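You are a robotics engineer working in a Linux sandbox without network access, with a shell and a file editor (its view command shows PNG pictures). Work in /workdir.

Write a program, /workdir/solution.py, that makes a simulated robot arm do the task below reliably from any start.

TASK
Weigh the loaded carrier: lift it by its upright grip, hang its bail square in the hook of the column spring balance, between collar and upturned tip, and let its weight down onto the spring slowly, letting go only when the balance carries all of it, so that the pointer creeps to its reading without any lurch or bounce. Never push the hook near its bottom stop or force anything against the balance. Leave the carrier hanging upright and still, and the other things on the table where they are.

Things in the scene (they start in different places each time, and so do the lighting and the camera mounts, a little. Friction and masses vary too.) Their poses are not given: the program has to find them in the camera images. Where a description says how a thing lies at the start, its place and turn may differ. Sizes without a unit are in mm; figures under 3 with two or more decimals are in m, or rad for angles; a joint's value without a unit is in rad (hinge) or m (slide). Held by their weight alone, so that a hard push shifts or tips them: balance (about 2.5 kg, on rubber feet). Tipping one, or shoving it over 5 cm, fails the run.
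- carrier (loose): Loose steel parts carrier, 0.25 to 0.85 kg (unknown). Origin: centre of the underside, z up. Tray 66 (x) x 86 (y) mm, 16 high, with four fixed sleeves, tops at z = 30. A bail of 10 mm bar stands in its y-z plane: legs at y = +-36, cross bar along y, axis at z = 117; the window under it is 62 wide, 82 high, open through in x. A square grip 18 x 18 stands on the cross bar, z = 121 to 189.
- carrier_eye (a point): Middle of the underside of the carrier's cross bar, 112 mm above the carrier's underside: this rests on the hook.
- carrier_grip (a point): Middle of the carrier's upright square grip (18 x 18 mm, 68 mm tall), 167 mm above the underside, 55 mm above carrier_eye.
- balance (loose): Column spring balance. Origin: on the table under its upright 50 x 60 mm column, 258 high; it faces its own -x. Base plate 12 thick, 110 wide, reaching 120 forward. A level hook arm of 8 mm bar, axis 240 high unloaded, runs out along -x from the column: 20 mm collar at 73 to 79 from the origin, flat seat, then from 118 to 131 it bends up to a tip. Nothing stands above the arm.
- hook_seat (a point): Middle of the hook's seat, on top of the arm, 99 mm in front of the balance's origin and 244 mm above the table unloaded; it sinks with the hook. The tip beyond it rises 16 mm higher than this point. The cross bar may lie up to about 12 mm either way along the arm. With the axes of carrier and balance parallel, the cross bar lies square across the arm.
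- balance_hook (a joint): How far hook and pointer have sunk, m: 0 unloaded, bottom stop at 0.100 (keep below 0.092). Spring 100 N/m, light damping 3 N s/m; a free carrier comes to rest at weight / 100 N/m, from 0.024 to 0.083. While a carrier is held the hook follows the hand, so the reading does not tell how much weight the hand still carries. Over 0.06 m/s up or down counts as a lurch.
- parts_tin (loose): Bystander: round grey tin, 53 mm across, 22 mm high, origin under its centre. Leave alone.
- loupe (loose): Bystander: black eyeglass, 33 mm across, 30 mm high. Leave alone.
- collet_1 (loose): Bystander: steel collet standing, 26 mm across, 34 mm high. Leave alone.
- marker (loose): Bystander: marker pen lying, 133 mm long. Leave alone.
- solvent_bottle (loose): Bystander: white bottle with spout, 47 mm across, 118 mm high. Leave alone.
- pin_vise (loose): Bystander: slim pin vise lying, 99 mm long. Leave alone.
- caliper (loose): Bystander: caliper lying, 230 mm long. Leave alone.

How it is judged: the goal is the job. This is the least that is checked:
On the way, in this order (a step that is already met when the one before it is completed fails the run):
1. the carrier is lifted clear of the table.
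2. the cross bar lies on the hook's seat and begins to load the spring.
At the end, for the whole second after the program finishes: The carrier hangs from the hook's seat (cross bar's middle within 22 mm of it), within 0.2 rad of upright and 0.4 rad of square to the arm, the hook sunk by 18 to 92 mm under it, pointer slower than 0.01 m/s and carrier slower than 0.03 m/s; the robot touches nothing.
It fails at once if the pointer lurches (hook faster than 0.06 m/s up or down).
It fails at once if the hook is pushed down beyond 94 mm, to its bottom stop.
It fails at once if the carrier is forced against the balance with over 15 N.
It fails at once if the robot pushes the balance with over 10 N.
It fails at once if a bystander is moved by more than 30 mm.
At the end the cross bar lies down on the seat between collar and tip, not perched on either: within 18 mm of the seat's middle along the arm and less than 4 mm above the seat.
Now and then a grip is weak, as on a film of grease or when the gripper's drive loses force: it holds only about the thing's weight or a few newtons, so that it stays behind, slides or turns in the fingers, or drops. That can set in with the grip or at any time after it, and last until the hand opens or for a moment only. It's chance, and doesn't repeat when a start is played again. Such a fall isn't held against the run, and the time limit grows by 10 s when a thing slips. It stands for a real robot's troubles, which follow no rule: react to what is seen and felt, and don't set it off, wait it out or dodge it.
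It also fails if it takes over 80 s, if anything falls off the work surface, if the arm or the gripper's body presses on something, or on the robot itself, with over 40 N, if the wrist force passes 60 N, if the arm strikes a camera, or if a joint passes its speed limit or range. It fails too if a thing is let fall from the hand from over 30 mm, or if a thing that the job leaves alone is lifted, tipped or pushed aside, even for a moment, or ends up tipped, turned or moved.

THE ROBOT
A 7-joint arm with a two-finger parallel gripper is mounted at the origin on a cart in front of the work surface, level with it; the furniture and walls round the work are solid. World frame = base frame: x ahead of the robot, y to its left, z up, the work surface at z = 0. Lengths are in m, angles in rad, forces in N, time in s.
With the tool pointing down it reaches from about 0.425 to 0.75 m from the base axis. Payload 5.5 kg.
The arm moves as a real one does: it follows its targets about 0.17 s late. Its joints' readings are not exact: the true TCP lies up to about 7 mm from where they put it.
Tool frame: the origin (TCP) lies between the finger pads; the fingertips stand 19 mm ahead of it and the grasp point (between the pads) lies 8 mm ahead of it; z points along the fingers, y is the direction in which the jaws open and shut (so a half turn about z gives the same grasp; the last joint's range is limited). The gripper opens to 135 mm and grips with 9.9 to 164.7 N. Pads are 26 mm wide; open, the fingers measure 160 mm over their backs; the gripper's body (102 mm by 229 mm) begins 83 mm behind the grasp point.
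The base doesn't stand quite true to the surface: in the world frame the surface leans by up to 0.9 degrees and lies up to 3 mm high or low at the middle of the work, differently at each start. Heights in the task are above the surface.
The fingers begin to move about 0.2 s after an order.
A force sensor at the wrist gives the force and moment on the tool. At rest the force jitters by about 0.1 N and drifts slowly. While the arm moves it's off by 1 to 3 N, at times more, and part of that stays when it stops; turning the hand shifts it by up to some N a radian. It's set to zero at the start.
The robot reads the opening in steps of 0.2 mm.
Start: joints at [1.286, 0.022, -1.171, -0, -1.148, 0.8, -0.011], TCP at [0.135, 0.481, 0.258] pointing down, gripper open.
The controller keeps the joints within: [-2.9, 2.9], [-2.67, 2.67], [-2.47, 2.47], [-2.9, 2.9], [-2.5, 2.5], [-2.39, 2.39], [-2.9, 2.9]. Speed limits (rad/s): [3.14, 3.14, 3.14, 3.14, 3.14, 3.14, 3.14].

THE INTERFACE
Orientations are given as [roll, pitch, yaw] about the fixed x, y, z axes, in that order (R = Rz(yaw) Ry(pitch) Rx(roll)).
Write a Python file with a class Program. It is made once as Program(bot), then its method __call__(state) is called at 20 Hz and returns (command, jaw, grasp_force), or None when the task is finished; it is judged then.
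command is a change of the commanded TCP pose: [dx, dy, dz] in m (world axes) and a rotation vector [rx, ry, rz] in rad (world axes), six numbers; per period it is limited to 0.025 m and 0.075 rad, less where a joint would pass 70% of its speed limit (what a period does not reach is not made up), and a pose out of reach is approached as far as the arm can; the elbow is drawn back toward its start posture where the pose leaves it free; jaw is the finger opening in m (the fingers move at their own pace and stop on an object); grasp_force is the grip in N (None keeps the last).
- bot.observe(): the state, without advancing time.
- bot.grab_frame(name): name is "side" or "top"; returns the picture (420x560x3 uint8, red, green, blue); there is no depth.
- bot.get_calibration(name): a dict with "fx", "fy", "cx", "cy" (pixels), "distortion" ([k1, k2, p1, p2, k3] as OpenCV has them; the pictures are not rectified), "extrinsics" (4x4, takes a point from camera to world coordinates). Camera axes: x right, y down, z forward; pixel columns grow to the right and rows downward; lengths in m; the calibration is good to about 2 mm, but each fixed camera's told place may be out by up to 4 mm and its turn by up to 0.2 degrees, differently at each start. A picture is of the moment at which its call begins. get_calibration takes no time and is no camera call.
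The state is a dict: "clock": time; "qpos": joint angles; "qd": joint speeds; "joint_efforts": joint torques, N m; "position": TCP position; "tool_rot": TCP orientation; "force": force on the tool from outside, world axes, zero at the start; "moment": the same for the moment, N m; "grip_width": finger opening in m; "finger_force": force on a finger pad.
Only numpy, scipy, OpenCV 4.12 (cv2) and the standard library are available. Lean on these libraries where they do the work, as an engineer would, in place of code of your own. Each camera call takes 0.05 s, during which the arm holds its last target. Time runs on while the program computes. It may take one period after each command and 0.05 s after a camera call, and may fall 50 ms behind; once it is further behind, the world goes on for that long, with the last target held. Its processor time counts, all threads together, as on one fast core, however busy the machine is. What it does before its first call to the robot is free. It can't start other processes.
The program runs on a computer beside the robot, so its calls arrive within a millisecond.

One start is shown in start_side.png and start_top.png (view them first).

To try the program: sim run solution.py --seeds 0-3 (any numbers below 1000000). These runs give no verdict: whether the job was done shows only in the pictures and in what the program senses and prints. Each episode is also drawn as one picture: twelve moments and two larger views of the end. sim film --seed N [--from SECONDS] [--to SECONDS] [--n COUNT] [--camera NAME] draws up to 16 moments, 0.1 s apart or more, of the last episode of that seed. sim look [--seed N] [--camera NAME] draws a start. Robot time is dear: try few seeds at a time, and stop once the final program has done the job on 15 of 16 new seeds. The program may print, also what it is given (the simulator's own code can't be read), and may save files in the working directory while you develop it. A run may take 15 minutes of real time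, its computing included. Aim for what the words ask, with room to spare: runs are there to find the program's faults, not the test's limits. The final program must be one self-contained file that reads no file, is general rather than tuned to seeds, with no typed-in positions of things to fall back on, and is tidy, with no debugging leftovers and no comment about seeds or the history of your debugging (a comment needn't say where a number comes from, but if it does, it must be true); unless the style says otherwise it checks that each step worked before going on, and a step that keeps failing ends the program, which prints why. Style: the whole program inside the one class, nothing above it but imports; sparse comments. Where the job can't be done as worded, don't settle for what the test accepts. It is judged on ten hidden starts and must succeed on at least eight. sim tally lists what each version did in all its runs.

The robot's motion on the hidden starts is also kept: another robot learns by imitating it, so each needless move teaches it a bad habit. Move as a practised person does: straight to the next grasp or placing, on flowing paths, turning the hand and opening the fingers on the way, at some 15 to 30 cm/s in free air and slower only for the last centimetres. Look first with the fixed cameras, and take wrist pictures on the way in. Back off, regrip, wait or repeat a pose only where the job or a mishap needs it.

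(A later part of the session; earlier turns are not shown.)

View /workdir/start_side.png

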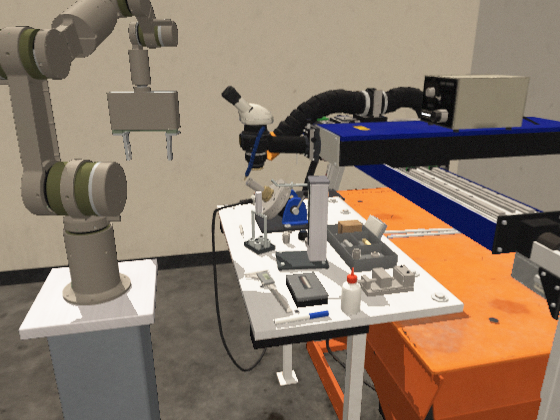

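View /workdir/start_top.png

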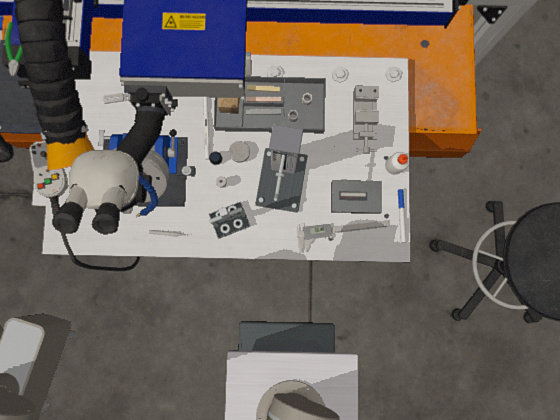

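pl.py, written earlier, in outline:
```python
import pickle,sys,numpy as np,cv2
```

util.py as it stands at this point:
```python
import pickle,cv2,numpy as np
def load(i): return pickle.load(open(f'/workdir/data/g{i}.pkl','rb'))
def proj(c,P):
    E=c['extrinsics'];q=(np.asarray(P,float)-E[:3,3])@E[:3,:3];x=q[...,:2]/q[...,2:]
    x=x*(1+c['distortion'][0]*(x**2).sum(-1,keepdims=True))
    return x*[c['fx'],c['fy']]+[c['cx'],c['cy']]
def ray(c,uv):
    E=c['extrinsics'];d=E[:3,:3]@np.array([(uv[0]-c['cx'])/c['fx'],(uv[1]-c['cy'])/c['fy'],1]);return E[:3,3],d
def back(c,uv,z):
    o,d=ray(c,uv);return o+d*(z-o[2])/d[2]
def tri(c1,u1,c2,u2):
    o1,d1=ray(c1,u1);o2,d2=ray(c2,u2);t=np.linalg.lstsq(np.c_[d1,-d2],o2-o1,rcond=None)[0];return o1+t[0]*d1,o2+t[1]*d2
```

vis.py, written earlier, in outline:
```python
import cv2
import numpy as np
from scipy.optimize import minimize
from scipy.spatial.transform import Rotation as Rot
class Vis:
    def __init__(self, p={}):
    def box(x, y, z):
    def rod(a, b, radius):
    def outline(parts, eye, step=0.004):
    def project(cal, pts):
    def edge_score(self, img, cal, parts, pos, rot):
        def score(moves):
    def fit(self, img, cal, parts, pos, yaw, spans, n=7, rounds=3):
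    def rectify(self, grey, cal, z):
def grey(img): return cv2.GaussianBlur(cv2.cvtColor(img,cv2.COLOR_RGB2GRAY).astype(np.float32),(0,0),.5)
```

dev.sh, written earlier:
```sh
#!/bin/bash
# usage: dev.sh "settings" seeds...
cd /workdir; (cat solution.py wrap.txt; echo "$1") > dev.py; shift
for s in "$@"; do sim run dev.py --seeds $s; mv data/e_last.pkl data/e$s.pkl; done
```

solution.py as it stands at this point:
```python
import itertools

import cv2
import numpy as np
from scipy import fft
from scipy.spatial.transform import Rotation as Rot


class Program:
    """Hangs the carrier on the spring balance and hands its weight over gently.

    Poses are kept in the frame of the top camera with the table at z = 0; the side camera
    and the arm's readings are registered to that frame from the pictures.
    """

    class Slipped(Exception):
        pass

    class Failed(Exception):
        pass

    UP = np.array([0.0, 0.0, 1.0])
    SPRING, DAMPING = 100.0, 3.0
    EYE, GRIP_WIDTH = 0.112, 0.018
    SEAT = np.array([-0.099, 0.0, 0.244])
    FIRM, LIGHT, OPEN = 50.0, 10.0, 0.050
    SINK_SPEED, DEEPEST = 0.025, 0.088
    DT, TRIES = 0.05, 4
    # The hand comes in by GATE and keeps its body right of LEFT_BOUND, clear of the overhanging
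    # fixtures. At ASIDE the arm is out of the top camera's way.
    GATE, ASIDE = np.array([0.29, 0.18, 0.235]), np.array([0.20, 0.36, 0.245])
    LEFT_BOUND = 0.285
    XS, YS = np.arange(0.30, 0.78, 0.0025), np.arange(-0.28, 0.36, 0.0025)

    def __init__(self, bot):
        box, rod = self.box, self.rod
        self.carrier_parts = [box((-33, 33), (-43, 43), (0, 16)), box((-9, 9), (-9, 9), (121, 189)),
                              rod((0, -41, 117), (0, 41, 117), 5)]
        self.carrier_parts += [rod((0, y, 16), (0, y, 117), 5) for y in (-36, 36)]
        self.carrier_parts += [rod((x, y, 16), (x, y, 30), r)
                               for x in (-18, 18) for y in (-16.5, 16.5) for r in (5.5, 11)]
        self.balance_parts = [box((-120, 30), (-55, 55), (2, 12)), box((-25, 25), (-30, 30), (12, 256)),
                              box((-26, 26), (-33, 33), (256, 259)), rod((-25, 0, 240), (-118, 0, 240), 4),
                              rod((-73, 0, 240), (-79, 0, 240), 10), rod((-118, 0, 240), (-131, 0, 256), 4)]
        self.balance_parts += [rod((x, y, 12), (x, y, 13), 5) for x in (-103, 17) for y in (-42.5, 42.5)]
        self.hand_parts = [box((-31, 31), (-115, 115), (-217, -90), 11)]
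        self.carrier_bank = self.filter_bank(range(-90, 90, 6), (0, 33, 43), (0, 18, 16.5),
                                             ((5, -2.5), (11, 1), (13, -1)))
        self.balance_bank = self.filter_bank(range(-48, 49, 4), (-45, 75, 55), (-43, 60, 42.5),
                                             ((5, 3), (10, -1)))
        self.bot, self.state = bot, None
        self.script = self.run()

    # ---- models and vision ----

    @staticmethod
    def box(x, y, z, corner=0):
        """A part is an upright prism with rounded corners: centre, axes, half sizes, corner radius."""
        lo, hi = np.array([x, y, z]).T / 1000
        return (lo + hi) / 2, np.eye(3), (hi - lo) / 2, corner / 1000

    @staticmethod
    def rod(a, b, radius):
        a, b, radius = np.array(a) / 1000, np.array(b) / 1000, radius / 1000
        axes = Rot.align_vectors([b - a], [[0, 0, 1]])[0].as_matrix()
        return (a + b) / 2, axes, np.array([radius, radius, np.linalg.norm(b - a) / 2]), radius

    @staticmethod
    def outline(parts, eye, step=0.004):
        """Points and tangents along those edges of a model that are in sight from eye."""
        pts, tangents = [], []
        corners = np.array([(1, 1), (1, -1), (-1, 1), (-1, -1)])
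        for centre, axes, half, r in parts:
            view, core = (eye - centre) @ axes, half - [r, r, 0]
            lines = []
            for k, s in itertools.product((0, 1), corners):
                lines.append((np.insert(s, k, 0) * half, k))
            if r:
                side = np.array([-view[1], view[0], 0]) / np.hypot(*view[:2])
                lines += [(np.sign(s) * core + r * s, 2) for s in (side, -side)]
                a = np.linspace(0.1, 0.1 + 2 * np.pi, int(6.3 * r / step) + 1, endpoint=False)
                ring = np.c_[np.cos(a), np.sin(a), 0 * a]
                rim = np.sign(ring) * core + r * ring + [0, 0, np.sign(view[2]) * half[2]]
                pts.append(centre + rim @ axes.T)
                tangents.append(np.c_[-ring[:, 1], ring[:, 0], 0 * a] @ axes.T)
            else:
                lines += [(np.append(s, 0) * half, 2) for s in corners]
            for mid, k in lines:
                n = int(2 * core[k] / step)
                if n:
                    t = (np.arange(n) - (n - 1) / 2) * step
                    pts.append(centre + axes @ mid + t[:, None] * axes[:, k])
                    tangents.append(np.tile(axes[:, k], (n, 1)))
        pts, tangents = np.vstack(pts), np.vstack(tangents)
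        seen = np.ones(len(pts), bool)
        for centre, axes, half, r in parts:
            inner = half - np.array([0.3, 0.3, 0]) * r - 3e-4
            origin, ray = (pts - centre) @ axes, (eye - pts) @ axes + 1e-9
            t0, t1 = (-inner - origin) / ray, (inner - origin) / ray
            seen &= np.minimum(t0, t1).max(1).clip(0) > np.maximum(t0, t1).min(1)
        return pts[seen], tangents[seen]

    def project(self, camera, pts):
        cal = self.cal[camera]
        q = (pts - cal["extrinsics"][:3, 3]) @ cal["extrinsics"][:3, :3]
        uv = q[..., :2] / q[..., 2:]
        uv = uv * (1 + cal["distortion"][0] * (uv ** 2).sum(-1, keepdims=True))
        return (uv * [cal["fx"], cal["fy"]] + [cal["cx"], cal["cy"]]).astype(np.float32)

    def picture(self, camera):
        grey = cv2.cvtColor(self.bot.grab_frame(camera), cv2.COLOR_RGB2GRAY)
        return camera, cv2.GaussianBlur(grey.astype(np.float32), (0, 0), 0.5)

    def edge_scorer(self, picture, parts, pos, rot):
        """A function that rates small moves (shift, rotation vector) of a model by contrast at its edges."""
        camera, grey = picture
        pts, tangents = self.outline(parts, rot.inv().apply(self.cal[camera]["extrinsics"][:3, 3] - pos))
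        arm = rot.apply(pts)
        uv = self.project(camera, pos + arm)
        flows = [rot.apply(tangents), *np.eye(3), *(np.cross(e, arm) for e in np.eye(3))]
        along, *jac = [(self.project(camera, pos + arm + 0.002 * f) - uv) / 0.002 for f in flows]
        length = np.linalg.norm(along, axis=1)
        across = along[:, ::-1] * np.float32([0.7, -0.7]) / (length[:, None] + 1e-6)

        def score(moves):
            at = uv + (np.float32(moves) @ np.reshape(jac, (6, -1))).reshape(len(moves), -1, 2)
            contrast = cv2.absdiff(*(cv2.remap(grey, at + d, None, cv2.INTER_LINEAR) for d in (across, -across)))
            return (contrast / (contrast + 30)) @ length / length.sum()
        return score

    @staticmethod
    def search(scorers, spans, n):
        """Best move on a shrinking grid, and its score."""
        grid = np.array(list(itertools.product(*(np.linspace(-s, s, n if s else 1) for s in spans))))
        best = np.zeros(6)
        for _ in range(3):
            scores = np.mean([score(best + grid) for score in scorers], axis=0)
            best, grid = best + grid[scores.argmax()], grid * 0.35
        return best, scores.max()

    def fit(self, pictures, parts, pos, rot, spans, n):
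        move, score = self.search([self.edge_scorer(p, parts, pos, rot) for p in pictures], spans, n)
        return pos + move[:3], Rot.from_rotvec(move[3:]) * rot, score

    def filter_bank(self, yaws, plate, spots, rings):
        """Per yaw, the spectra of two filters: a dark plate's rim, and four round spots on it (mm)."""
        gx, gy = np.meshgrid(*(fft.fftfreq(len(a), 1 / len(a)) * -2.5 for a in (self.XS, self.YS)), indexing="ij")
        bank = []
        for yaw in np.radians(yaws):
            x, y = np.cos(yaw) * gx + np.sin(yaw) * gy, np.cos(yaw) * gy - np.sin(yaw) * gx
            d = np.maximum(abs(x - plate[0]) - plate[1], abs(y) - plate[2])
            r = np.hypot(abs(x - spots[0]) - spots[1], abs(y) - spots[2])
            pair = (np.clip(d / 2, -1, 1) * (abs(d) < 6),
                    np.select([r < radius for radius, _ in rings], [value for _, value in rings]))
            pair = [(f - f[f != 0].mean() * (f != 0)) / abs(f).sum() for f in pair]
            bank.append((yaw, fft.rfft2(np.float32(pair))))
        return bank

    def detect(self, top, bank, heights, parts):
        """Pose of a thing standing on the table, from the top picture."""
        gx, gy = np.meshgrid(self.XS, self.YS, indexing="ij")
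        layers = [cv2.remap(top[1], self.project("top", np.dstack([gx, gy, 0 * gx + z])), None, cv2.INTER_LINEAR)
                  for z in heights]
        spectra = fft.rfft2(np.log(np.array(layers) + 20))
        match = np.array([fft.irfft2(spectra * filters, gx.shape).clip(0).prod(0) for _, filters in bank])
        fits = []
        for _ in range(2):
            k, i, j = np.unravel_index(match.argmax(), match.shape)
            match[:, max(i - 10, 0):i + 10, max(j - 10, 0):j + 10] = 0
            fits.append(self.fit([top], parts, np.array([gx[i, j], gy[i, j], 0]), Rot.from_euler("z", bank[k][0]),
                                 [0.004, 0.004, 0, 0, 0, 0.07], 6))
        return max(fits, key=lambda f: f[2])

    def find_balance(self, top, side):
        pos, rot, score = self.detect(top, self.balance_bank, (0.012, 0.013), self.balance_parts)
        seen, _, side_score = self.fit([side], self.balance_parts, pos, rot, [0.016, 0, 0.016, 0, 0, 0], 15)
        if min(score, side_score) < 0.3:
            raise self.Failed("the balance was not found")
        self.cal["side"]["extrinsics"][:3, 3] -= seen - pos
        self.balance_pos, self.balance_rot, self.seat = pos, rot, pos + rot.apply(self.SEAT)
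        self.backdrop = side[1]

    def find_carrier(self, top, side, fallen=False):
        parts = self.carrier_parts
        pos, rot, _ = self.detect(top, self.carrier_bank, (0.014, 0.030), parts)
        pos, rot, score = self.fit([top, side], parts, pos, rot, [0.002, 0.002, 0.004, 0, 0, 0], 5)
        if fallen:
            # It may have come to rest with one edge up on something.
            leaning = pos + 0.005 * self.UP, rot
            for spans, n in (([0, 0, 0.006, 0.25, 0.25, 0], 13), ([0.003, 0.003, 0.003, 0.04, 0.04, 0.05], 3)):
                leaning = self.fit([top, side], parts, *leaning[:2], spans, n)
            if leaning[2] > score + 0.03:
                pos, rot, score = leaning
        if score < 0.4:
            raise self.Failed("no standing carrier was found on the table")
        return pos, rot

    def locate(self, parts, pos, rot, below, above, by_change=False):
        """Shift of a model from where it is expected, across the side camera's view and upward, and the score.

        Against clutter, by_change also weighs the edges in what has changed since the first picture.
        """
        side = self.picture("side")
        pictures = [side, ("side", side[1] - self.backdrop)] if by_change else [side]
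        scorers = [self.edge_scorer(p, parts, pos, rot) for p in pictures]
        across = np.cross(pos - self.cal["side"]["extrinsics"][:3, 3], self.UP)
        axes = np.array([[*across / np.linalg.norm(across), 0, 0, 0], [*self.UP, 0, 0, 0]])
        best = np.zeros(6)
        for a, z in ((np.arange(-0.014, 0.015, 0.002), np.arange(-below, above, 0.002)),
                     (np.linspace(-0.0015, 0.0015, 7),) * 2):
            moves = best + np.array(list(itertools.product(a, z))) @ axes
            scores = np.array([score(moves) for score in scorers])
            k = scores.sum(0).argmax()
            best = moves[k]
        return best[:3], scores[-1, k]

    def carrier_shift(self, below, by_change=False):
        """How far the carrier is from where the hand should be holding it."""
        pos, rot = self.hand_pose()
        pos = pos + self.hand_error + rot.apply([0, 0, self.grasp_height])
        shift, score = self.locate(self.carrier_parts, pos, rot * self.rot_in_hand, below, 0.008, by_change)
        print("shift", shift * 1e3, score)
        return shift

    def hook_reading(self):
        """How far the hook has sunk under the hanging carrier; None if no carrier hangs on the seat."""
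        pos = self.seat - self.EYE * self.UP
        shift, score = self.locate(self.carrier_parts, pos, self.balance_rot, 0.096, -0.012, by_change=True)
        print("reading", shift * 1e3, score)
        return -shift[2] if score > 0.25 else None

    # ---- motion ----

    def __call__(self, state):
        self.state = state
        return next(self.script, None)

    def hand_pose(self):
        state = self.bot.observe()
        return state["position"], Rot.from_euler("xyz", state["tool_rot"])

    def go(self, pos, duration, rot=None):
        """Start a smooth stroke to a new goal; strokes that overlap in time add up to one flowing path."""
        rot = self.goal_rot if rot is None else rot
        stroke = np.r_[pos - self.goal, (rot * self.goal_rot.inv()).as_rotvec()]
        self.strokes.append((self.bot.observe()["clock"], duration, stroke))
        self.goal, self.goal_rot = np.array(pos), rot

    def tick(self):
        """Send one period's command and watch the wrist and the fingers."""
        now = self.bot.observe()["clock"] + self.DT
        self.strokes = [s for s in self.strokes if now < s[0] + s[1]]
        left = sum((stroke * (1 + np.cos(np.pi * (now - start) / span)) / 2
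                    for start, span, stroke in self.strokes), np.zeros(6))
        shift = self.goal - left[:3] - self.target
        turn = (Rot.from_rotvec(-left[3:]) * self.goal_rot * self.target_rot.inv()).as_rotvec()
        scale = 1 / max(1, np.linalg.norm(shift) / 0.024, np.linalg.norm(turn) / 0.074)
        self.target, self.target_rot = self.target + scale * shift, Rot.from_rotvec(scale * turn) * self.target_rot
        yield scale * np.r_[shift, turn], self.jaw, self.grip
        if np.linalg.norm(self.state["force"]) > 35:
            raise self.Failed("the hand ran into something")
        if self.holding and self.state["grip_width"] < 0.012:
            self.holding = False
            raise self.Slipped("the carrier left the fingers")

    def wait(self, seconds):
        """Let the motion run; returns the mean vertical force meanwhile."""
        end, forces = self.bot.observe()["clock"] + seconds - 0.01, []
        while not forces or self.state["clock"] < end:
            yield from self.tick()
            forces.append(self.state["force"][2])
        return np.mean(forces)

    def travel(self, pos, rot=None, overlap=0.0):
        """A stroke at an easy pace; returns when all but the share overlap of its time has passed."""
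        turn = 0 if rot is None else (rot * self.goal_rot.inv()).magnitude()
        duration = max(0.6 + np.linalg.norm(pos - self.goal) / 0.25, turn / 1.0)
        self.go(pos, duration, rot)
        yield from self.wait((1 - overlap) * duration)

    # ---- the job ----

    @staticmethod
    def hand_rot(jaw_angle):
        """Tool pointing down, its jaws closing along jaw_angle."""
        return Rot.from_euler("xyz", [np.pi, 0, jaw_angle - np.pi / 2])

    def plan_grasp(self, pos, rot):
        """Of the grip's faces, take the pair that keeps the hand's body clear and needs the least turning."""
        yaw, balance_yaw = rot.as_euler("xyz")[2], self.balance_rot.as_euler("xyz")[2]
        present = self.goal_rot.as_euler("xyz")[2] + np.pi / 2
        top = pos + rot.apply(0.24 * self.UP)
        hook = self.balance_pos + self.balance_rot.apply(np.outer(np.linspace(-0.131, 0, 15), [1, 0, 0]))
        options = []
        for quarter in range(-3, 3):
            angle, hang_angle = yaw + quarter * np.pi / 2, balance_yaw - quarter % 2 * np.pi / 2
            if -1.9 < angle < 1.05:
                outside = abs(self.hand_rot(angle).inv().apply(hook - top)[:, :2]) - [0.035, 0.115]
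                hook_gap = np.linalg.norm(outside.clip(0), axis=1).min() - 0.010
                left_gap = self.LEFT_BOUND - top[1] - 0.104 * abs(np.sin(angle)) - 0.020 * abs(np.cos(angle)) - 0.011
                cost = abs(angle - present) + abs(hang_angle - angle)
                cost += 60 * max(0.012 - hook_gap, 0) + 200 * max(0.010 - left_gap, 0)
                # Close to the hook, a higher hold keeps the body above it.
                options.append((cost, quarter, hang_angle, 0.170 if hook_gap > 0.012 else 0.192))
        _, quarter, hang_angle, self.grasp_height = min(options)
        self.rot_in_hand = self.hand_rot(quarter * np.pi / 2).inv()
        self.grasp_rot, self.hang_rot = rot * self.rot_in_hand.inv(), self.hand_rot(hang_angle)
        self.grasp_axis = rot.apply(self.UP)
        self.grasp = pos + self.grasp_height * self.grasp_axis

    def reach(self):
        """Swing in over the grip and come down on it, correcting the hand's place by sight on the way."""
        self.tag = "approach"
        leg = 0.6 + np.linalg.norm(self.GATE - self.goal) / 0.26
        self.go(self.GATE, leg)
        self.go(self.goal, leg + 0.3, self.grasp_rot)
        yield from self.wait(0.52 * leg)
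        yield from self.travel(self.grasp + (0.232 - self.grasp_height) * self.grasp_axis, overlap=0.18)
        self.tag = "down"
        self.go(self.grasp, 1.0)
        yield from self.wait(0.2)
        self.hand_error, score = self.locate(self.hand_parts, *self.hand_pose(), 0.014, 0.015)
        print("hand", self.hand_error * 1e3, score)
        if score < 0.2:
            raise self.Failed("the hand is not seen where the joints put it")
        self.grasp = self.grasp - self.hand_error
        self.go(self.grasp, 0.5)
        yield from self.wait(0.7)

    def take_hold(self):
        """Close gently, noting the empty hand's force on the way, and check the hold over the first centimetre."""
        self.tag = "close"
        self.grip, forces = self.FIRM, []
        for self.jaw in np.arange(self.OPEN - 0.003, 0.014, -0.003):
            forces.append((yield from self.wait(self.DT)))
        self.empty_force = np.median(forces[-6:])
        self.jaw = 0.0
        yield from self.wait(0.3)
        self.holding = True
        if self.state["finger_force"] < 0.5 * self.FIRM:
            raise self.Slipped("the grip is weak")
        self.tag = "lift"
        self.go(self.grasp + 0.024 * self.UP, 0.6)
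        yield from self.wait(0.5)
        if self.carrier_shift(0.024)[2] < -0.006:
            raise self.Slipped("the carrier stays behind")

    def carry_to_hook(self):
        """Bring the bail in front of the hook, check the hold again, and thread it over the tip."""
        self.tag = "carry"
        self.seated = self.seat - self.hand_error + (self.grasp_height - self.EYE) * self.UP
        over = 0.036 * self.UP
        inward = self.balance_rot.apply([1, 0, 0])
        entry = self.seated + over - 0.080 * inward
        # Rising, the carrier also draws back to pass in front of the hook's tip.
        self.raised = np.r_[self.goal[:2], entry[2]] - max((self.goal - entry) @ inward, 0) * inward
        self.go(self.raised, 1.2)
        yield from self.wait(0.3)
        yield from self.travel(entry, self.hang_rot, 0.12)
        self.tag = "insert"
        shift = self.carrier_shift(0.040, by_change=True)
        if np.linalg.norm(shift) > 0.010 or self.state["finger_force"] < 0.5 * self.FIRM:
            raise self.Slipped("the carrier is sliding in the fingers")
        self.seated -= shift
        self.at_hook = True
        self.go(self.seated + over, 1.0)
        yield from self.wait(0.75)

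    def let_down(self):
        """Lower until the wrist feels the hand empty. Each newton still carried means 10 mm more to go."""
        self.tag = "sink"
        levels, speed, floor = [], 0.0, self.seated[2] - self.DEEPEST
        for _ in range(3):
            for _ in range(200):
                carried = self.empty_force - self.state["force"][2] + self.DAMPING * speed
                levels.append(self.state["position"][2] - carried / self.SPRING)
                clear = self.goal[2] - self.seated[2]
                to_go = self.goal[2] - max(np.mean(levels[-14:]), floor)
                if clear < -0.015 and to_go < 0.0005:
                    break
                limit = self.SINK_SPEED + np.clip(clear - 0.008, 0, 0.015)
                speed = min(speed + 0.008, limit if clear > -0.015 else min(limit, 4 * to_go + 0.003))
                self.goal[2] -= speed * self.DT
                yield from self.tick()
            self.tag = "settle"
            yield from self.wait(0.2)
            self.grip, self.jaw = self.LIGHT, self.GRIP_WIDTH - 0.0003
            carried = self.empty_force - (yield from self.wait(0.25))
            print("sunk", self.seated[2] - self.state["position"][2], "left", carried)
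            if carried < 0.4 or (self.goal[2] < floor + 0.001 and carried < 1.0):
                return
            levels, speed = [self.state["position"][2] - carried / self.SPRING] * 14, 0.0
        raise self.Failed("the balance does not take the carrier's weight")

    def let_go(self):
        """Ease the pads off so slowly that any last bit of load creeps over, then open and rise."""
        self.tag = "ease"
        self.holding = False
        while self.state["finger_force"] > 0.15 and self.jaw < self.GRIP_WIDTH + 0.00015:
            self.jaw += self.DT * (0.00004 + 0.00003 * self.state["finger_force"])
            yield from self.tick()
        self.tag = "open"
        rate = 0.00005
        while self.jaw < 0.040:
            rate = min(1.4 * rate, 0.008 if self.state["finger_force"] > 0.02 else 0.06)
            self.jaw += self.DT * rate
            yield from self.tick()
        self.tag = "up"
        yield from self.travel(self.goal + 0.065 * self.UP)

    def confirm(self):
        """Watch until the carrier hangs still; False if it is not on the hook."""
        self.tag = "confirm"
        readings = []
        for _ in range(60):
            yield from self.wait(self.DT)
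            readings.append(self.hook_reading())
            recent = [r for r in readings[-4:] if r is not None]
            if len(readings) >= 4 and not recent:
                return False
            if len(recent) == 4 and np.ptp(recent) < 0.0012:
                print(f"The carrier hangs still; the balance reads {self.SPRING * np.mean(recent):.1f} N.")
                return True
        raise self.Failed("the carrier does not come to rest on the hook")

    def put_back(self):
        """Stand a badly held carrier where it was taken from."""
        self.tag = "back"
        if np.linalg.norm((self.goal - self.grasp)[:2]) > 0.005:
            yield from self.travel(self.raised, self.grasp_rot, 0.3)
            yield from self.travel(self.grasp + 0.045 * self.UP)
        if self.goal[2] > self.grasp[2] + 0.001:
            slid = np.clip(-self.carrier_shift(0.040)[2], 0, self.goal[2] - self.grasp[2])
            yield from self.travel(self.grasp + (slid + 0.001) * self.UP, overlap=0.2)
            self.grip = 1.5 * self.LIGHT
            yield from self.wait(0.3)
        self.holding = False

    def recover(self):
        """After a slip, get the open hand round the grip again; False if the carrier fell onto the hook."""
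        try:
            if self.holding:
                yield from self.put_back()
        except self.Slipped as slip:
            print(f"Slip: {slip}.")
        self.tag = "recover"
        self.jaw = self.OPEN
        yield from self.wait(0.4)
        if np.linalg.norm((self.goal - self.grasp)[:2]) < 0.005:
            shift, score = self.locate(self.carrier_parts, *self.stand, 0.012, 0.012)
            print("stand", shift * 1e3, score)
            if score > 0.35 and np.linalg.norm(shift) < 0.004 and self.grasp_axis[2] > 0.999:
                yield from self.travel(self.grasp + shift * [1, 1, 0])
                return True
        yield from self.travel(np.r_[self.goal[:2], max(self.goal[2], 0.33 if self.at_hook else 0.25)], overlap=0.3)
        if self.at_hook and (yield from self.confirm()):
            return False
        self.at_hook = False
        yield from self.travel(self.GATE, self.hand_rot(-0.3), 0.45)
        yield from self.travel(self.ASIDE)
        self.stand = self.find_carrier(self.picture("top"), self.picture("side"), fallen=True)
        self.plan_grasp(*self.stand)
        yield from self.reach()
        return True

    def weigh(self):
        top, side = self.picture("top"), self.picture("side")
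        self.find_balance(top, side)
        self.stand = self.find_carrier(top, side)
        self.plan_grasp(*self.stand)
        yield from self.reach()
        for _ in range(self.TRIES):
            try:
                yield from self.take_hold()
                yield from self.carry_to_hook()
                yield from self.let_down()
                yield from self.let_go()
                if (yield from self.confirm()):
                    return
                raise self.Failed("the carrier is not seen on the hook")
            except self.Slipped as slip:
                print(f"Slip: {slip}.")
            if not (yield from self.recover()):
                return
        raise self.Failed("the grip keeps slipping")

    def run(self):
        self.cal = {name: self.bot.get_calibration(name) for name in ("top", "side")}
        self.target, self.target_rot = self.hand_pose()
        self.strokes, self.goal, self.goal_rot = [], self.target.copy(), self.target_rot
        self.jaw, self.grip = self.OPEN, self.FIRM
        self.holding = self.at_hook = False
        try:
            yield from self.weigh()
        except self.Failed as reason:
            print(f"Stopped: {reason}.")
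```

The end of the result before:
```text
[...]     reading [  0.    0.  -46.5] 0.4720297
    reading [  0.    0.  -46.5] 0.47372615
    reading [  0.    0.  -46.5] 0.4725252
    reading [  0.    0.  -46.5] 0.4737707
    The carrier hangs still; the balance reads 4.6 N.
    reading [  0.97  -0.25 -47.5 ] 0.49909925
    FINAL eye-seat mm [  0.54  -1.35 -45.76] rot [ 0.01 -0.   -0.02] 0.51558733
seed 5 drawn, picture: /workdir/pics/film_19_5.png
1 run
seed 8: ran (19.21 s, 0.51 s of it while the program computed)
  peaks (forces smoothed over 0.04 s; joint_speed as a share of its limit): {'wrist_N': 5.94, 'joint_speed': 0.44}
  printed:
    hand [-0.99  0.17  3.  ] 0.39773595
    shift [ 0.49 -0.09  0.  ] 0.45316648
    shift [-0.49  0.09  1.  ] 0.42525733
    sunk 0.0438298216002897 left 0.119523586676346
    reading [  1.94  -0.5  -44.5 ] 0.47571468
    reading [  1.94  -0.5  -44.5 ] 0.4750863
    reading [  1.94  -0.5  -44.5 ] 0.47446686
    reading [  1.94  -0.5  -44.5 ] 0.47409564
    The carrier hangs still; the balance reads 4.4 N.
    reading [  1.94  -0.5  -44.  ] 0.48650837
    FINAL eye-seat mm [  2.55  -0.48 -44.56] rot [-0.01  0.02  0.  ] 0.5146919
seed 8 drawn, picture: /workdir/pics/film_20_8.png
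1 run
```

```bash
cd /workdir; python3 -c "
import pickle,cv2,numpy as np
from pl import plot
np.set_printoptions(precision=1,suppress=True)
d=pickle.load(open('data/e1.pkl','rb'));plot(d['log'],'pics/p.png',0,25)
for l in d['log']:
  if 4<l['clock']<8: print(l['tag'],round(l['clock'],2),l['force'],l['position']*1e3,round(l['grip_width']*1e3,1),round(l['finger_force'],1))
"; sim film --seed 1 --from 4 --to 8.5 --n 12
```

View /workdir/pics/p.png

```text
close 4.02 [ 0.7  1.  -5.3] [466.  180.9 166.9] 17.8 49.4
lift 4.07 [ 2.3  2.8 -3.8] [466.1 181.  166.7] 17.8 49.4
lift 4.12 [ 0.6  1.1 -5.4] [466.1 180.9 166.7] 17.8 49.4
lift 4.17 [-3.6  1.   0.6] [466.  180.9 166.7] 17.8 50.0
lift 4.22 [0.1 1.  2.2] [466.1 180.9 166.8] 17.8 50.0
lift 4.27 [-0.1  0.8  2.5] [466.1 180.9 166.8] 17.8 50.0
lift 4.32 [-0.3  0.8  2.4] [466.1 180.9 166.8] 17.8 50.0
lift 4.37 [ 0.7  0.9 -6.1] [466.3 181.1 167.3] 17.8 50.0
lift 4.42 [ 1.9  1.1 -5.5] [467.1 181.3 169.5] 17.8 50.0
lift 4.47 [ 0.5  1.  -5.5] [467.3 181.4 172.7] 17.8 50.0
lift 4.52 [ 1.1  1.3 -4.9] [467.3 181.4 176.1] 17.8 50.0
back 4.57 [ 1.4  1.1 -4.8] [467.1 181.3 179.5] 17.8 50.0
back 4.72 [ 1.1  1.  -4.8] [466.5 181.1 187. ] 17.8 50.0
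back 4.77 [ 1.   1.2 -5. ] [466.4 181.1 188.2] 17.8 50.0
back 4.82 [ 1.   1.2 -4.9] [466.3 181.  189.1] 17.8 50.0
back 4.87 [ 1.1  1.1 -4.7] [466.1 181.  189.7] 17.8 50.0
back 4.92 [ 0.9  1.  -4.2] [466.  180.9 189.8] 17.8 50.0
back 4.97 [ 1.1  1.1 -4.3] [466.  180.9 189.8] 17.8 50.0
back 5.02 [ 1.   1.1 -4.2] [466.  180.9 189.8] 17.8 50.0
back 5.07 [ 1.1  1.  -4.2] [466.  180.9 189.8] 17.8 50.0
back 5.12 [ 1.2  1.1 -4.1] [466.  180.9 189.8] 17.8 50.0
back 5.17 [1.9 1.4 4.5] [466.  180.9 189.7] 17.8 50.0
back 5.22 [ 4.8  2.5 19.7] [466.  180.9 189.6] 17.8 15.0
back 5.27 [ 5.5  2.5 24.9] [466.4 181.  189.5] 17.8 15.0
back 5.32 [ 6.1  2.1 29.5] [466.9 181.2 189.3] 17.8 15.1
back 5.37 [ 6.9  1.8 32.1] [467.3 181.4 189.1] 18.0 15.1
back 5.42 [2.8 1.4 2. ] [466.3 181.  187.8] 18.0 15.0
recover 5.47 [1.5 1.2 2.9] [465.6 180.8 186.9] 18.0 15.0
recover 5.52 [3.2 1.9 3.7] [465.3 180.6 186.4] 18.0 15.0
recover 5.57 [2.8 1.7 3.6] [464.9 180.5 185.8] 18.0 15.0
recover 5.62 [3.1 2.  3.3] [465.  180.5 185.2] 18.0 15.0
recover 5.67 [3.1 1.7 3.2] [465.1 180.6 184.7] 18.0 15.0
recover 5.72 [ 1.2  1.4 -0.4] [464.7 180.4 184.1] 22.2 0.5
recover 5.77 [ 1.1  1.3 -0.4] [464.3 180.3 183.5] 30.4 0.1
recover 5.82 [ 0.4  0.9 -0.1] [464.  180.2 183.2] 39.8 0.0
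recover 5.87 [0.9 1.  0. ] [463.9 180.1 183. ] 46.4 0.0
recover 5.97 [ 0.5  1.2 -0. ] [464.5 180.3 182.8] 49.6 0.0
recover 6.02 [0.5 1.1 0.1] [464.6 180.4 182.8] 49.9 0.0
recover 6.07 [0.5 1.1 0.1] [464.6 180.4 182.8] 49.9 0.0
recover 6.12 [0.5 1.1 0.2] [464.6 180.4 182.8] 49.9 0.0
recover 6.17 [-0.6  0.5 -1.6] [464.6 180.4 182.9] 49.9 0.0
recover 6.22 [ 1.7  2.  -0.5] [466.  180.9 184.9] 49.9 0.0
recover 6.27 [ 0.7  1.2 -0.3] [466.9 181.2 188.7] 49.9 0.0
recover 6.32 [ 0.3  1.1 -1. ] [467.2 181.3 193.6] 49.9 0.0
recover 6.37 [ 0.3  1.2 -1.1] [467.7 181.6 199.4] 49.9 0.0
recover 6.42 [1.5 1.8 0.7] [468.1 181.7 205.6] 49.9 0.0
recover 6.47 [ 0.8  0.9 -0.5] [467.8 181.6 211.6] 49.9 0.0
recover 6.52 [ 0.5  0.7 -0. ] [467.3 181.4 217.5] 49.9 0.0
recover 6.57 [0.3 1.4 0.2] [466.9 181.2 223.3] 49.9 0.0
recover 6.62 [ 0.7  1.5 -0.2] [466.7 181.1 228.9] 49.9 0.0
recover 6.67 [0.7 0.8 0.8] [466.2 181.  234. ] 49.9 0.0
recover 6.72 [0.5 0.2 1.7] [465.2 180.6 238.1] 49.9 0.0
recover 6.77 [2.1 1.3 0.4] [463.3 179.9 240.1] 49.9 0.0
recover 6.82 [ 1.3  0.9 -2.8] [460.4 179.1 241.8] 49.9 0.0
recover 6.87 [2.5 1.5 1. ] [457.3 179.1 245.3] 49.9 0.0
recover 6.92 [1.2 1.7 0.9] [452.1 178.9 247.8] 49.9 0.0
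recover 6.97 [-0.2  1.3  1.3] [444.4 178.3 248.7] 49.9 0.0
recover 7.02 [ 0.6  0.4 -0.1] [436.4 177.9 248.7] 49.9 0.0
recover 7.07 [1.5 0.2 0.1] [428.5 178.  248.3] 49.9 0.0
recover 7.12 [0.5 2.4 0.8] [420.1 178.1 247.8] 49.9 0.0
recover 7.17 [ 0.5  1.9 -0.2] [410.8 178.2 247.2] 49.9 0.0
recover 7.22 [ 1.1  0.9 -0.9] [401.  178.2 246.6] 49.9 0.0
recover 7.27 [ 0.7 -0.5 -0.3] [390.9 178.3 245.8] 49.9 0.0
recover 7.32 [ 0.1 -0.5 -0.1] [380.6 178.3 245.1] 49.9 0.0
recover 7.37 [-0.4 -0.   0.7] [370.2 178.4 244.3] 49.9 0.0
recover 7.42 [ 0.6 -0.2 -0.2] [359.8 178.8 243.5] 49.9 0.0
recover 7.47 [ 1.1 -0.9  1.3] [349.4 179.8 242.8] 49.9 0.0
recover 7.52 [-0.  -0.4  0.4] [338.9 181.6 242.1] 49.9 0.0
recover 7.57 [-0.5 -0.9 -0.4] [328.6 184.3 241.5] 49.9 0.0
recover 7.62 [-0.6 -0.9 -0.8] [318.4 188.  241. ] 49.9 0.0
recover 7.67 [-0.4 -2.1 -0.1] [308.6 192.5 240.7] 49.9 0.0
recover 7.72 [ 0.  -0.6  0.4] [299.2 198.  240.4] 49.9 0.0
recover 7.77 [-0.3 -1.5  0.9] [290.5 204.3 240.3] 49.9 0.0
recover 7.82 [-1.5 -0.   1.5] [282.4 211.4 240.3] 49.9 0.0
recover 7.87 [-1.3 -0.2 -0.4] [275.1 219.1 240.4] 49.9 0.0
recover 7.92 [-1.5 -1.   0.2] [268.4 227.2 240.4] 49.9 0.0
recover 7.97 [0.8 0.4 0.9] [261.6 235.2 240.4] 49.9 0.0
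picture: /workdir/pics/part_0_1.png
```

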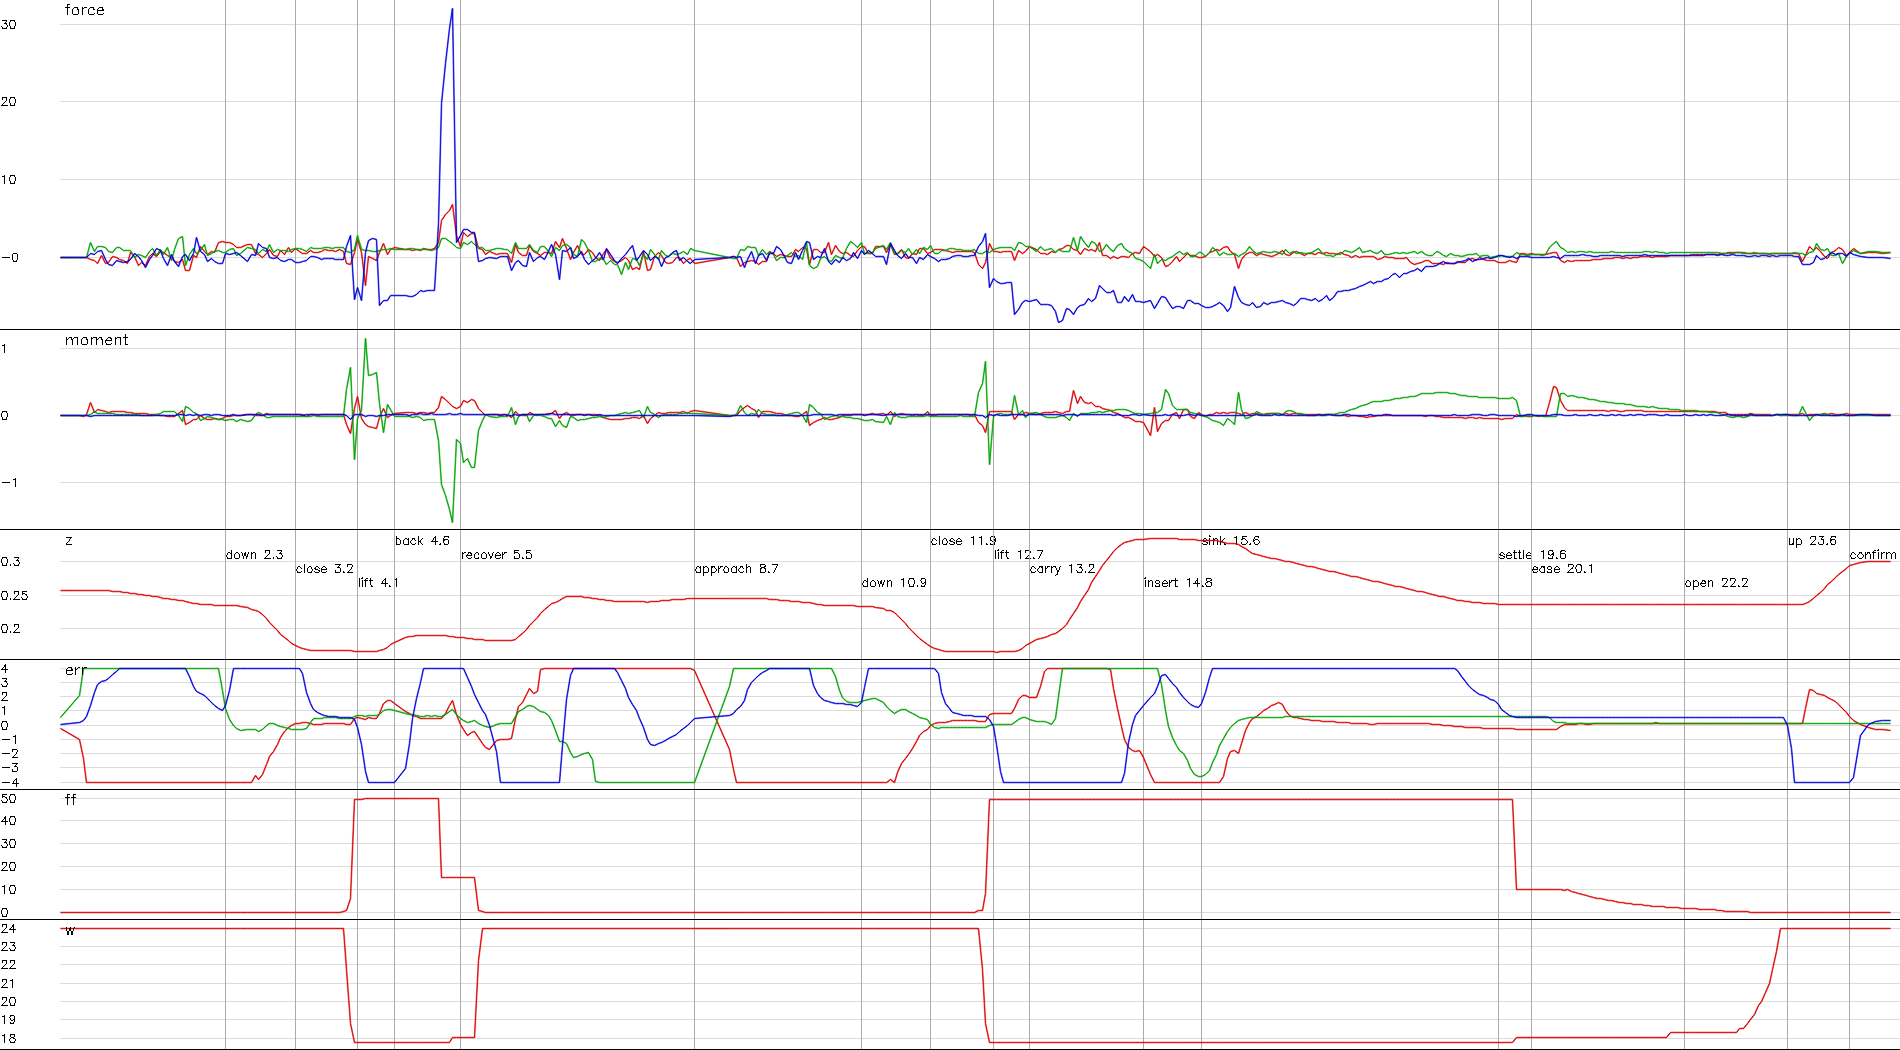

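```bash
cd /workdir; cat > t8.py <<'E'
from util import *
from solution import *
from vis import grey
import sys
np.set_printoptions(precision=1,suppress=True,linewidth=200)
P=Program(None)
for s in sys.argv[1:]:
    d=pickle.load(open(f'data/e{s}.pkl','rb'));P.cal=d['cal'];L=[l for l in d['log'] if l['tag'] in('sink','settle','ease','open')]
    z=np.array([l['position'][2] for l in L]);t=np.array([l['clock'] for l in L]);v=-np.diff(z)/np.diff(t)*1e3
    print('seed',s,'v',v[:45].round().astype(int),'max later',abs(v[45:]).max().round(),'h',((z[[10,20,30]]-.302)*1e3))
    c=P.project('side',d['seat']-[0,0,.15]).astype(int)
    F=[(p[2]['clock'],grey(p[3])[c[1]-18:c[1]+18,c[0]-18:c[0]+18]) for p in d['pics'] if p[0]=='confirm']
    print([(round(b[0],2),int((abs(a[1]-b[1])>14).sum())) for a,b in zip(F,F[1:])])
    for tag,n,st,im in d['pics']:
        if tag=='down' and n=='side':
            w=st['grip_width']*500
            for extra in ([],[P.box((-13,13),sorted((k*w,k*(w+12))),(-72,19)) for k in(1,-1)]):
              for body in (P.hand_parts,[]):
                if body+extra:
                    P.picture=lambda n:('side',grey(im));sh,sc=P.locate(body+extra,st['position'],Rot.from_euler('xyz',st['tool_rot']),.014,.015);print(sh*1e3,round(sc,2),end=' ')
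            print()
E
python3 t8.py 1 2 5 8 4 7 3
```

```text
seed 1 v [ 2  3  6 12 18 25 28 13  3 34 56 62 63 60 49 33 25 22 21 21 22 23 25 25 25 25 25 25 25 25 25 25 25 25 25 25 25 25 25 25 25 25 25 25 25] max later 25.0 h [23.5  2.9 -9.3]
[(24.59, 4), (24.69, 1), (24.79, 0), (24.89, 1), (24.99, 0), (25.09, 0)]
[-3.9  0.7  5.5] 0.46 [-3.9  0.7  5.5] 0.43 [-3.5  0.6  6. ] 0.39 
[-3.9  0.7  5.5] 0.46 [-3.4  0.6  6. ] 0.42 [-2.5  0.4  6.5] 0.39 
seed 2 v [-1 -1  2  8 15 23 28 13  3 33 56 62 63 61 46 31 24 22 21 21 23 25 25 24 24 25 25 25 25 25 25 25 25 25 25 25 25 25 25 25 25 25 25 25 25] max later 25.0 h [29.4  9.  -3.3]
[(16.18, 12), (16.28, 21), (16.38, 8)]
[ 3.  -0.5  1.5] 0.47 [ 4.4 -0.8  1.5] 0.45 [ 4.9 -0.8  2.5] 0.45 
seed 5 v [ 3  4  6 11 18 25 28 12  4 37 57 63 64 60 43 30 24 22 21 23 24 25 24 24 24 25 25 25 25 25 25 25 25 25 25 25 25 25 25 25 25 25 25 25 25] max later 25.0 h [27.8  7.5 -4.8]
[(14.89, 6), (14.99, 8), (15.09, 5)]
[-1.   0.1  0.5] 0.39 [-1.   0.1  3.5] 0.35 [ 0.5 -0.1  5. ] 0.3 
seed 8 v [ 2  3  5 10 17 24 28 13  3 34 56 63 63 60 46 31 24 22 21 21 22 25 25 25 24 25 25 25 25 25 25 25 25 25 25 25 25 25 25 25 25 25 25 25 25] max later 25.0 h [25.9  5.5 -6.8]
[(14.68, 3), (14.78, 0), (14.88, 2)]
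[-1.   0.2  3. ] 0.4 [-0.5  0.1  3. ] 0.35 [ 1.5 -0.3  4. ] 0.3 
seed 4 v [-1  1  4  8 12 17 21 24 25 25 25 25 25 25 25 25 25 25 25 25 25 25 25 25 25 25 25 25 25 25 25 25 25 23 21 18 14 11  8  5  3  1  1  0  0] max later 6.0 h [  4.   -8.4 -20.9]
[]
[-3.9  0.7  0. ] 0.42 [-3.9  0.7  0. ] 0.38 [-1.   0.2  3.5] 0.35 
seed 7 v [-1  0  1  2  4  8 14 20 26 30 32 33 28 21 21 22 22 23 23 24 24 24 24 24 26 26 26 25 25 25 25 25 25 24 22 19 16 14 12 11  9  5  3  2  1] max later 0.0 h [  4.6  -7.8 -20.3]
[]
[ 3.5 -0.6  0.5] 0.39 [ 3.9 -0.6  0.5] 0.33 [ 6.4 -1.1  3. ] 0.31 
seed 3 v [ 0  1  4 11 17 24 28 30 29 27 25 25 25 25 25 25 25 25 25 25 25 25 25 25 25 25 25 25 25 25 25 25 25 25 25 25 25 25 25 25 25 25 25 25 25] max later 25.0 h [21.3  8.8 -3.6]
[]
[ 1.  -0.2  1.5] 0.38 [ 1.  -0.2  2. ] 0.33 [ 3.9 -0.8  4. ] 0.29
```

```bash
cd /workdir; python3 - <<'E'
t=open('tail.py').read()
def rep(a,b):
    global t
    assert a in t,a
    t=t.replace(a,b)
rep('''                limit = self.SINK_SPEED + np.clip(clear - 0.008, 0, 0.015)
                speed = min(speed + 0.008, limit if clear > -0.015 else min(limit, 4 * to_go + 0.003))
''','''                speed = min(speed + 0.008, self.SINK_SPEED, 4 * to_go + 0.003)
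''')
rep('''                clear = self.goal[2] - self.seated[2]
                to_go = self.goal[2] - max(np.mean(levels[-14:]), floor)
                if clear < -0.015 and to_go < 0.0005:
''','''                to_go = self.goal[2] - np.clip(np.mean(levels[-14:]), floor, ceiling)
                if to_go < 0.0005:
''')
rep("        levels, speed, floor = [], 0.0, self.seated[2] - self.DEEPEST\n","        floor, ceiling = self.seated[2] - self.DEEPEST, self.seated[2]\n        levels, speed = [], 0.0\n")
rep(t[t.index('            yield from self.travel(self.grasp + 0.045 * self.UP)'):t.index('    def recover')],'''            yield from self.travel(self.grasp + 0.045 * self.UP)
        if self.goal[2] > self.grasp[2] + 0.001:
            yield from self.wait(0.35)
            gap = self.hand_pose()[0][2] - self.grasp[2] + self.carrier_shift(0.040)[2]
            if gap > 0.004:
                yield from self.travel(self.goal - (gap - 0.002) * self.UP)
        self.holding = False

''')
rep("if score > 0.35 and np.linalg.norm(shift) < 0.004 and self.grasp_axis[2] > 0.999:\n                yield from self.travel(self.grasp + shift * [1, 1, 0])",
"if score > 0.35 and abs(shift[2]) < 0.004 and np.linalg.norm(shift) < 0.009:\n                yield from self.travel(self.grasp + shift * [1, 1, 0])")
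rep("0.008 if self.state[\"finger_force\"]","0.006 if self.state[\"finger_force\"]")
open('tail.py','w').write(t)
w=open('wrap.txt').read()
w=w.replace("        yield from s.travel(np.r_[s.goal[:2],.36]","        for _ in range(AFTER): s.bot.grab_frame('side')\n        yield from s.travel(np.r_[s.goal[:2],.36]")
open('wrap.txt','w').write(w)
E
sed -i 's/SINK_SPEED, DEEPEST = 0.025/SINK_SPEED, DEEPEST = 0.027/' head.py
cat head.py tail.py > solution.py
S="AFTER=40;SNAP={}
_c=Base.carry_to_hook
def c(s):
    s.hand_error=s.hand_error+[0.0015,0.006,0]; s.empty_force-=1.5
    yield from _c(s)
Base.carry_to_hook=c"
./dev.sh "$S" 4 0
cat > t9.py <<'E'
from util import *
from solution import *
from vis import grey
import sys
np.set_printoptions(precision=1,suppress=True,linewidth=200)
P=Program(None)
for s in sys.argv[1:]:
    d=pickle.load(open(f'data/e{s}.pkl','rb'));P.cal=d['cal'];L=[l for l in d['log'] if l['tag'] in('ease','open')]
    print(' '.join('%.2f/%.2f/%.2f'%(l['jaw']*1e3,l['finger_force'],l['force'][2]) for l in L))
    c=P.project('side',d['seat']-[0,0,.135]).astype(int)
    F=np.array([cv2.GaussianBlur(grey(p[3]),(0,0),1)[c[1]-14:c[1]+14,c[0]-16:c[0]+16] for p in d['pics'] if p[0]=='after' and p[1]=='side'][:40])
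    m=F.mean(0);gy,gx=np.gradient(m);A=np.c_[gx.ravel(),gy.ravel(),m.ravel()]
    print(np.linalg.lstsq(A,(F-m).reshape(len(F),-1).T,rcond=None)[0][:2]*2.9)
E
python3 t9.py 4 0
```

```text
seed 4: ran (25.75 s, 0.6 s of it while the program computed)
  peaks (forces smoothed over 0.04 s; joint_speed as a share of its limit): {'wrist_N': 4.81, 'joint_speed': 0.31}
  printed:
    hand [-3.94  0.71 -0.5 ] 0.40443486
    shift [  0.   0. -13.] 0.46202466
    Slip: the carrier stays behind.
    shift [  1.47  -0.28 -24.  ] 0.47542712
    stand [ 1.97 -0.37  1.  ] 0.47962883
    shift [ 0.98 -0.19  0.5 ] 0.45310998
    shift [-0.98  0.2  -1.5 ] 0.36173162
    sunk 0.015733705237985285 left 0.009278284168236617
    reading [ -0.96   0.27 -29.  ] 0.40097976
    reading [ -0.96   0.27 -29.  ] 0.40017477
    reading [ -0.96   0.27 -29.  ] 0.39818352
    reading [ -0.48   0.14 -29.  ] 0.39831984
    The carrier hangs still; the balance reads 2.9 N.
    reading [ -0.96   0.27 -29.5 ] 0.4371767
    FINAL eye-seat mm [ -0.87  -8.18 -28.24] rot [ 0.1   0.01 -0.01] 0.49506503
seed 4 drawn, picture: /workdir/pics/film_21_4.png
1 run
seed 0: ran (21.96 s, 1.01 s of it while the program computed)
  peaks (forces smoothed over 0.04 s; joint_speed as a share of its limit): {'wrist_N': 4.37, 'joint_speed': 0.41}
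  printed:
    hand [ 4.91 -0.96 -2.  ] 0.43517348
    shift [ 0.98 -0.2   0.5 ] 0.4348406
    shift [-0.98  0.21 -3.  ] 0.38217735
    sunk 0.016961901144865676 left 0.09149750981581484
    reading [  0.48  -0.14 -34.  ] 0.46213314
    reading [  0.   0. -34.] 0.45878652
    reading [  0.48  -0.14 -33.5 ] 0.46037477
    reading [  0.48  -0.14 -34.  ] 0.45499524
    The carrier hangs still; the balance reads 3.4 N.
    reading [  0.48  -0.14 -33.5 ] 0.47845656
    FINAL eye-seat mm [  0.94  -5.49 -32.76] rot [0.06 0.01 0.01] 0.46858704
seed 0 drawn, picture: /workdir/pics/film_22_0.png
1 run
17.72/9.94/-1.22 17.73/9.94/-1.15 17.75/9.94/-1.18 17.77/9.94/-1.26 17.78/9.94/-1.19 17.80/9.94/-1.22 17.82/9.94/-1.28 17.84/9.94/-1.24 17.85/9.75/-1.19 17.87/9.22/-1.33 17.88/8.73/-1.28 17.90/8.23/-1.20 17.91/7.74/-1.18 17.92/7.26/-1.15 17.94/6.81/-1.21 17.95/6.38/-1.18 17.96/5.99/-1.15 17.97/5.62/-1.30 17.98/5.28/-1.22 17.99/4.96/-1.16 18.00/4.66/-1.21 18.01/3.99/-1.24 18.01/3.92/-1.25 18.02/3.57/-1.16 18.03/3.37/-1.25 18.03/3.16/-1.19 18.04/2.65/-1.16 18.05/2.62/-1.16 18.05/2.38/-1.24 18.06/2.25/-1.20 18.06/2.10/-1.17 18.07/1.79/-1.13 18.07/1.69/-1.23 18.08/1.57/-1.25 18.08/1.48/-1.18 18.08/1.37/-1.27 18.09/1.17/-1.24 18.09/1.07/-1.17 18.10/1.02/-1.22 18.10/0.94/-1.23 18.10/0.87/-1.19 18.10/0.74/-1.27 18.11/0.70/-1.10 18.11/0.65/-1.03 18.11/0.59/-0.87 18.12/0.52/-0.82 18.12/0.37/-0.56 18.12/0.13/-0.15 18.13/0.12/-0.23 18.13/0.12/-0.12 18.14/0.14/0.22 18.16/0.14/0.13 18.18/0.14/0.03 18.20/0.14/0.02 18.24/0.14/0.13 18.29/0.14/0.11 18.36/0.14/0.24 18.46/0.14/0.19 18.61/0.15/0.02 18.80/0.19/0.20 19.08/0.15/0.15 19.38/0.13/0.12 19.68/0.14/0.28 19.98/0.15/0.16 20.28/0.13/0.22 20.58/0.16/0.17 20.88/0.13/0.12 21.18/0.15/0.15 21.48/0.13/0.14 21.78/0.14/0.19 22.08/0.12/0.25 22.38/0.13/0.09 22.68/0.12/0.09 22.98/0.12/0.12 23.28/0.11/0.06 23.58/0.11/0.19 23.88/0.10/0.11 24.18/0.11/0.16 24.48/0.10/0.08 24.78/0.10/0.12 25.08/0.09/0.07 25.38/0.09/0.15 25.68/0.08/0.16 25.98/0.08/0.08 26.28/0.08/0.09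 26.58/0.07/0.08 26.88/0.07/0.13 27.18/0.07/0.08 27.48/0.06/0.15 27.78/0.06/0.01 28.08/0.06/0.07 28.38/0.05/0.06 28.68/0.05/0.09 28.98/0.04/0.06 29.28/0.04/0.09 29.58/0.04/0.11 29.88/0.03/-0.63 30.18/0.03/0.21 30.48/0.03/0.00 30.78/0.02/0.08 31.08/0.02/0.01 31.50/0.02/0.00 32.09/0.02/0.05 32.91/0.01/0.04 34.07/0.00/0.08 35.68/0.00/-0.03 37.94/0.00/0.10 40.94/0.00/0.08
[[-0.  0. -0. -0.  0. -0. -0. -0.  0.  0.  0.  0. -0. -0.  0.  0.  0. -0. -0. -0.  0.  0.  0. -0. -0. -0. -0. -0. -0. -0. -0. -0.  0.  0. -0. -0. -0.  0. -0. -0.]
 [-0. -0.  0.  0. -0.  0. -0. -0.  0.  0.  0. -0.  0.  0.  0.  0.  0.  0. -0.  0.  0.  0. -0. -0. -0. -0. -0. -0. -0. -0.  0.  0. -0. -0.  0. -0.  0. -0.  0. -0.]]
17.72/9.96/-1.73 17.73/9.96/-1.70 17.75/9.96/-1.68 17.77/9.96/-1.72 17.78/9.95/-1.68 17.80/9.95/-1.66 17.82/9.95/-1.74 17.84/9.96/-1.76 17.85/9.94/-1.86 17.87/9.18/-1.74 17.88/8.59/-1.88 17.90/8.17/-1.83 17.91/7.69/-1.82 17.92/7.19/-1.88 17.94/6.74/-1.75 17.95/6.32/-1.82 17.96/5.93/-1.87 17.97/5.56/-1.82 17.98/5.21/-1.70 17.99/4.89/-1.80 18.00/4.59/-1.86 18.00/4.30/-1.83 18.01/3.63/-1.83 18.02/3.64/-1.82 18.03/3.36/-1.83 18.03/3.14/-1.93 18.04/2.58/-1.93 18.05/2.54/-1.93 18.05/2.34/-1.82 18.06/2.20/-1.92 18.06/2.05/-1.83 18.07/1.82/-1.89 18.07/1.61/-1.78 18.07/1.55/-1.79 18.08/1.43/-1.82 18.08/1.34/-1.90 18.09/1.26/-2.03 18.09/1.08/-1.88 18.09/1.05/-1.94 18.10/0.91/-1.82 18.10/0.79/-1.54 18.10/0.83/-1.64 18.11/0.77/-1.51 18.11/0.74/-1.55 18.11/0.70/-1.48 18.12/0.66/-1.44 18.12/0.63/-1.33 18.12/0.60/-1.29 18.12/0.57/-1.19 18.13/0.54/-1.11 18.13/0.52/-0.99 18.13/0.49/-1.05 18.14/0.46/-1.00 18.14/0.43/-0.85 18.14/0.41/-0.86 18.14/0.38/-0.76 18.15/0.36/-0.74 18.15/0.02/0.04 18.15/0.02/0.01 18.16/0.00/0.05 18.17/0.04/0.10 18.18/0.01/0.15 18.20/0.02/0.10 18.23/0.01/0.14 18.27/0.00/0.12 18.32/0.00/-0.10 18.39/0.02/-0.16 18.49/0.01/-0.09 18.63/0.01/-0.03 18.83/0.01/-0.10 19.11/0.01/-0.05 19.50/0.01/-0.03 20.04/0.01/-0.09 20.81/0.02/-0.17 21.87/0.00/0.02 23.37/0.00/-0.06 25.46/0.00/-0.11 28.39/0.00/-0.11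 31.39/0.00/-0.16 34.39/0.00/-0.07 37.39/0.00/-0.01 40.39/0.00/-0.08
[[-0.  -0.1 -0.   0.   0.  -0.   0.   0.   0.  -0.   0.1 -0.   0.  -0.  -0.  -0.   0.  -0.   0.  -0.  -0.   0.   0.   0.   0.   0.  -0.  -0.  -0.1  0.   0.   0.  -0.   0.  -0.  -0.   0.   0.   0.
  -0. ]
 [-0.   0.  -0.1 -0.1 -0.1 -0.   0.  -0.  -0.   0.1  0.3  0.1  0.  -0.   0.  -0.  -0.1 -0.1 -0.   0.   0.  -0.   0.   0.2  0.1  0.  -0.1 -0.   0.   0.  -0.  -0.   0.   0.  -0.  -0.  -0.  -0.  -0.1
  -0. ]]
```

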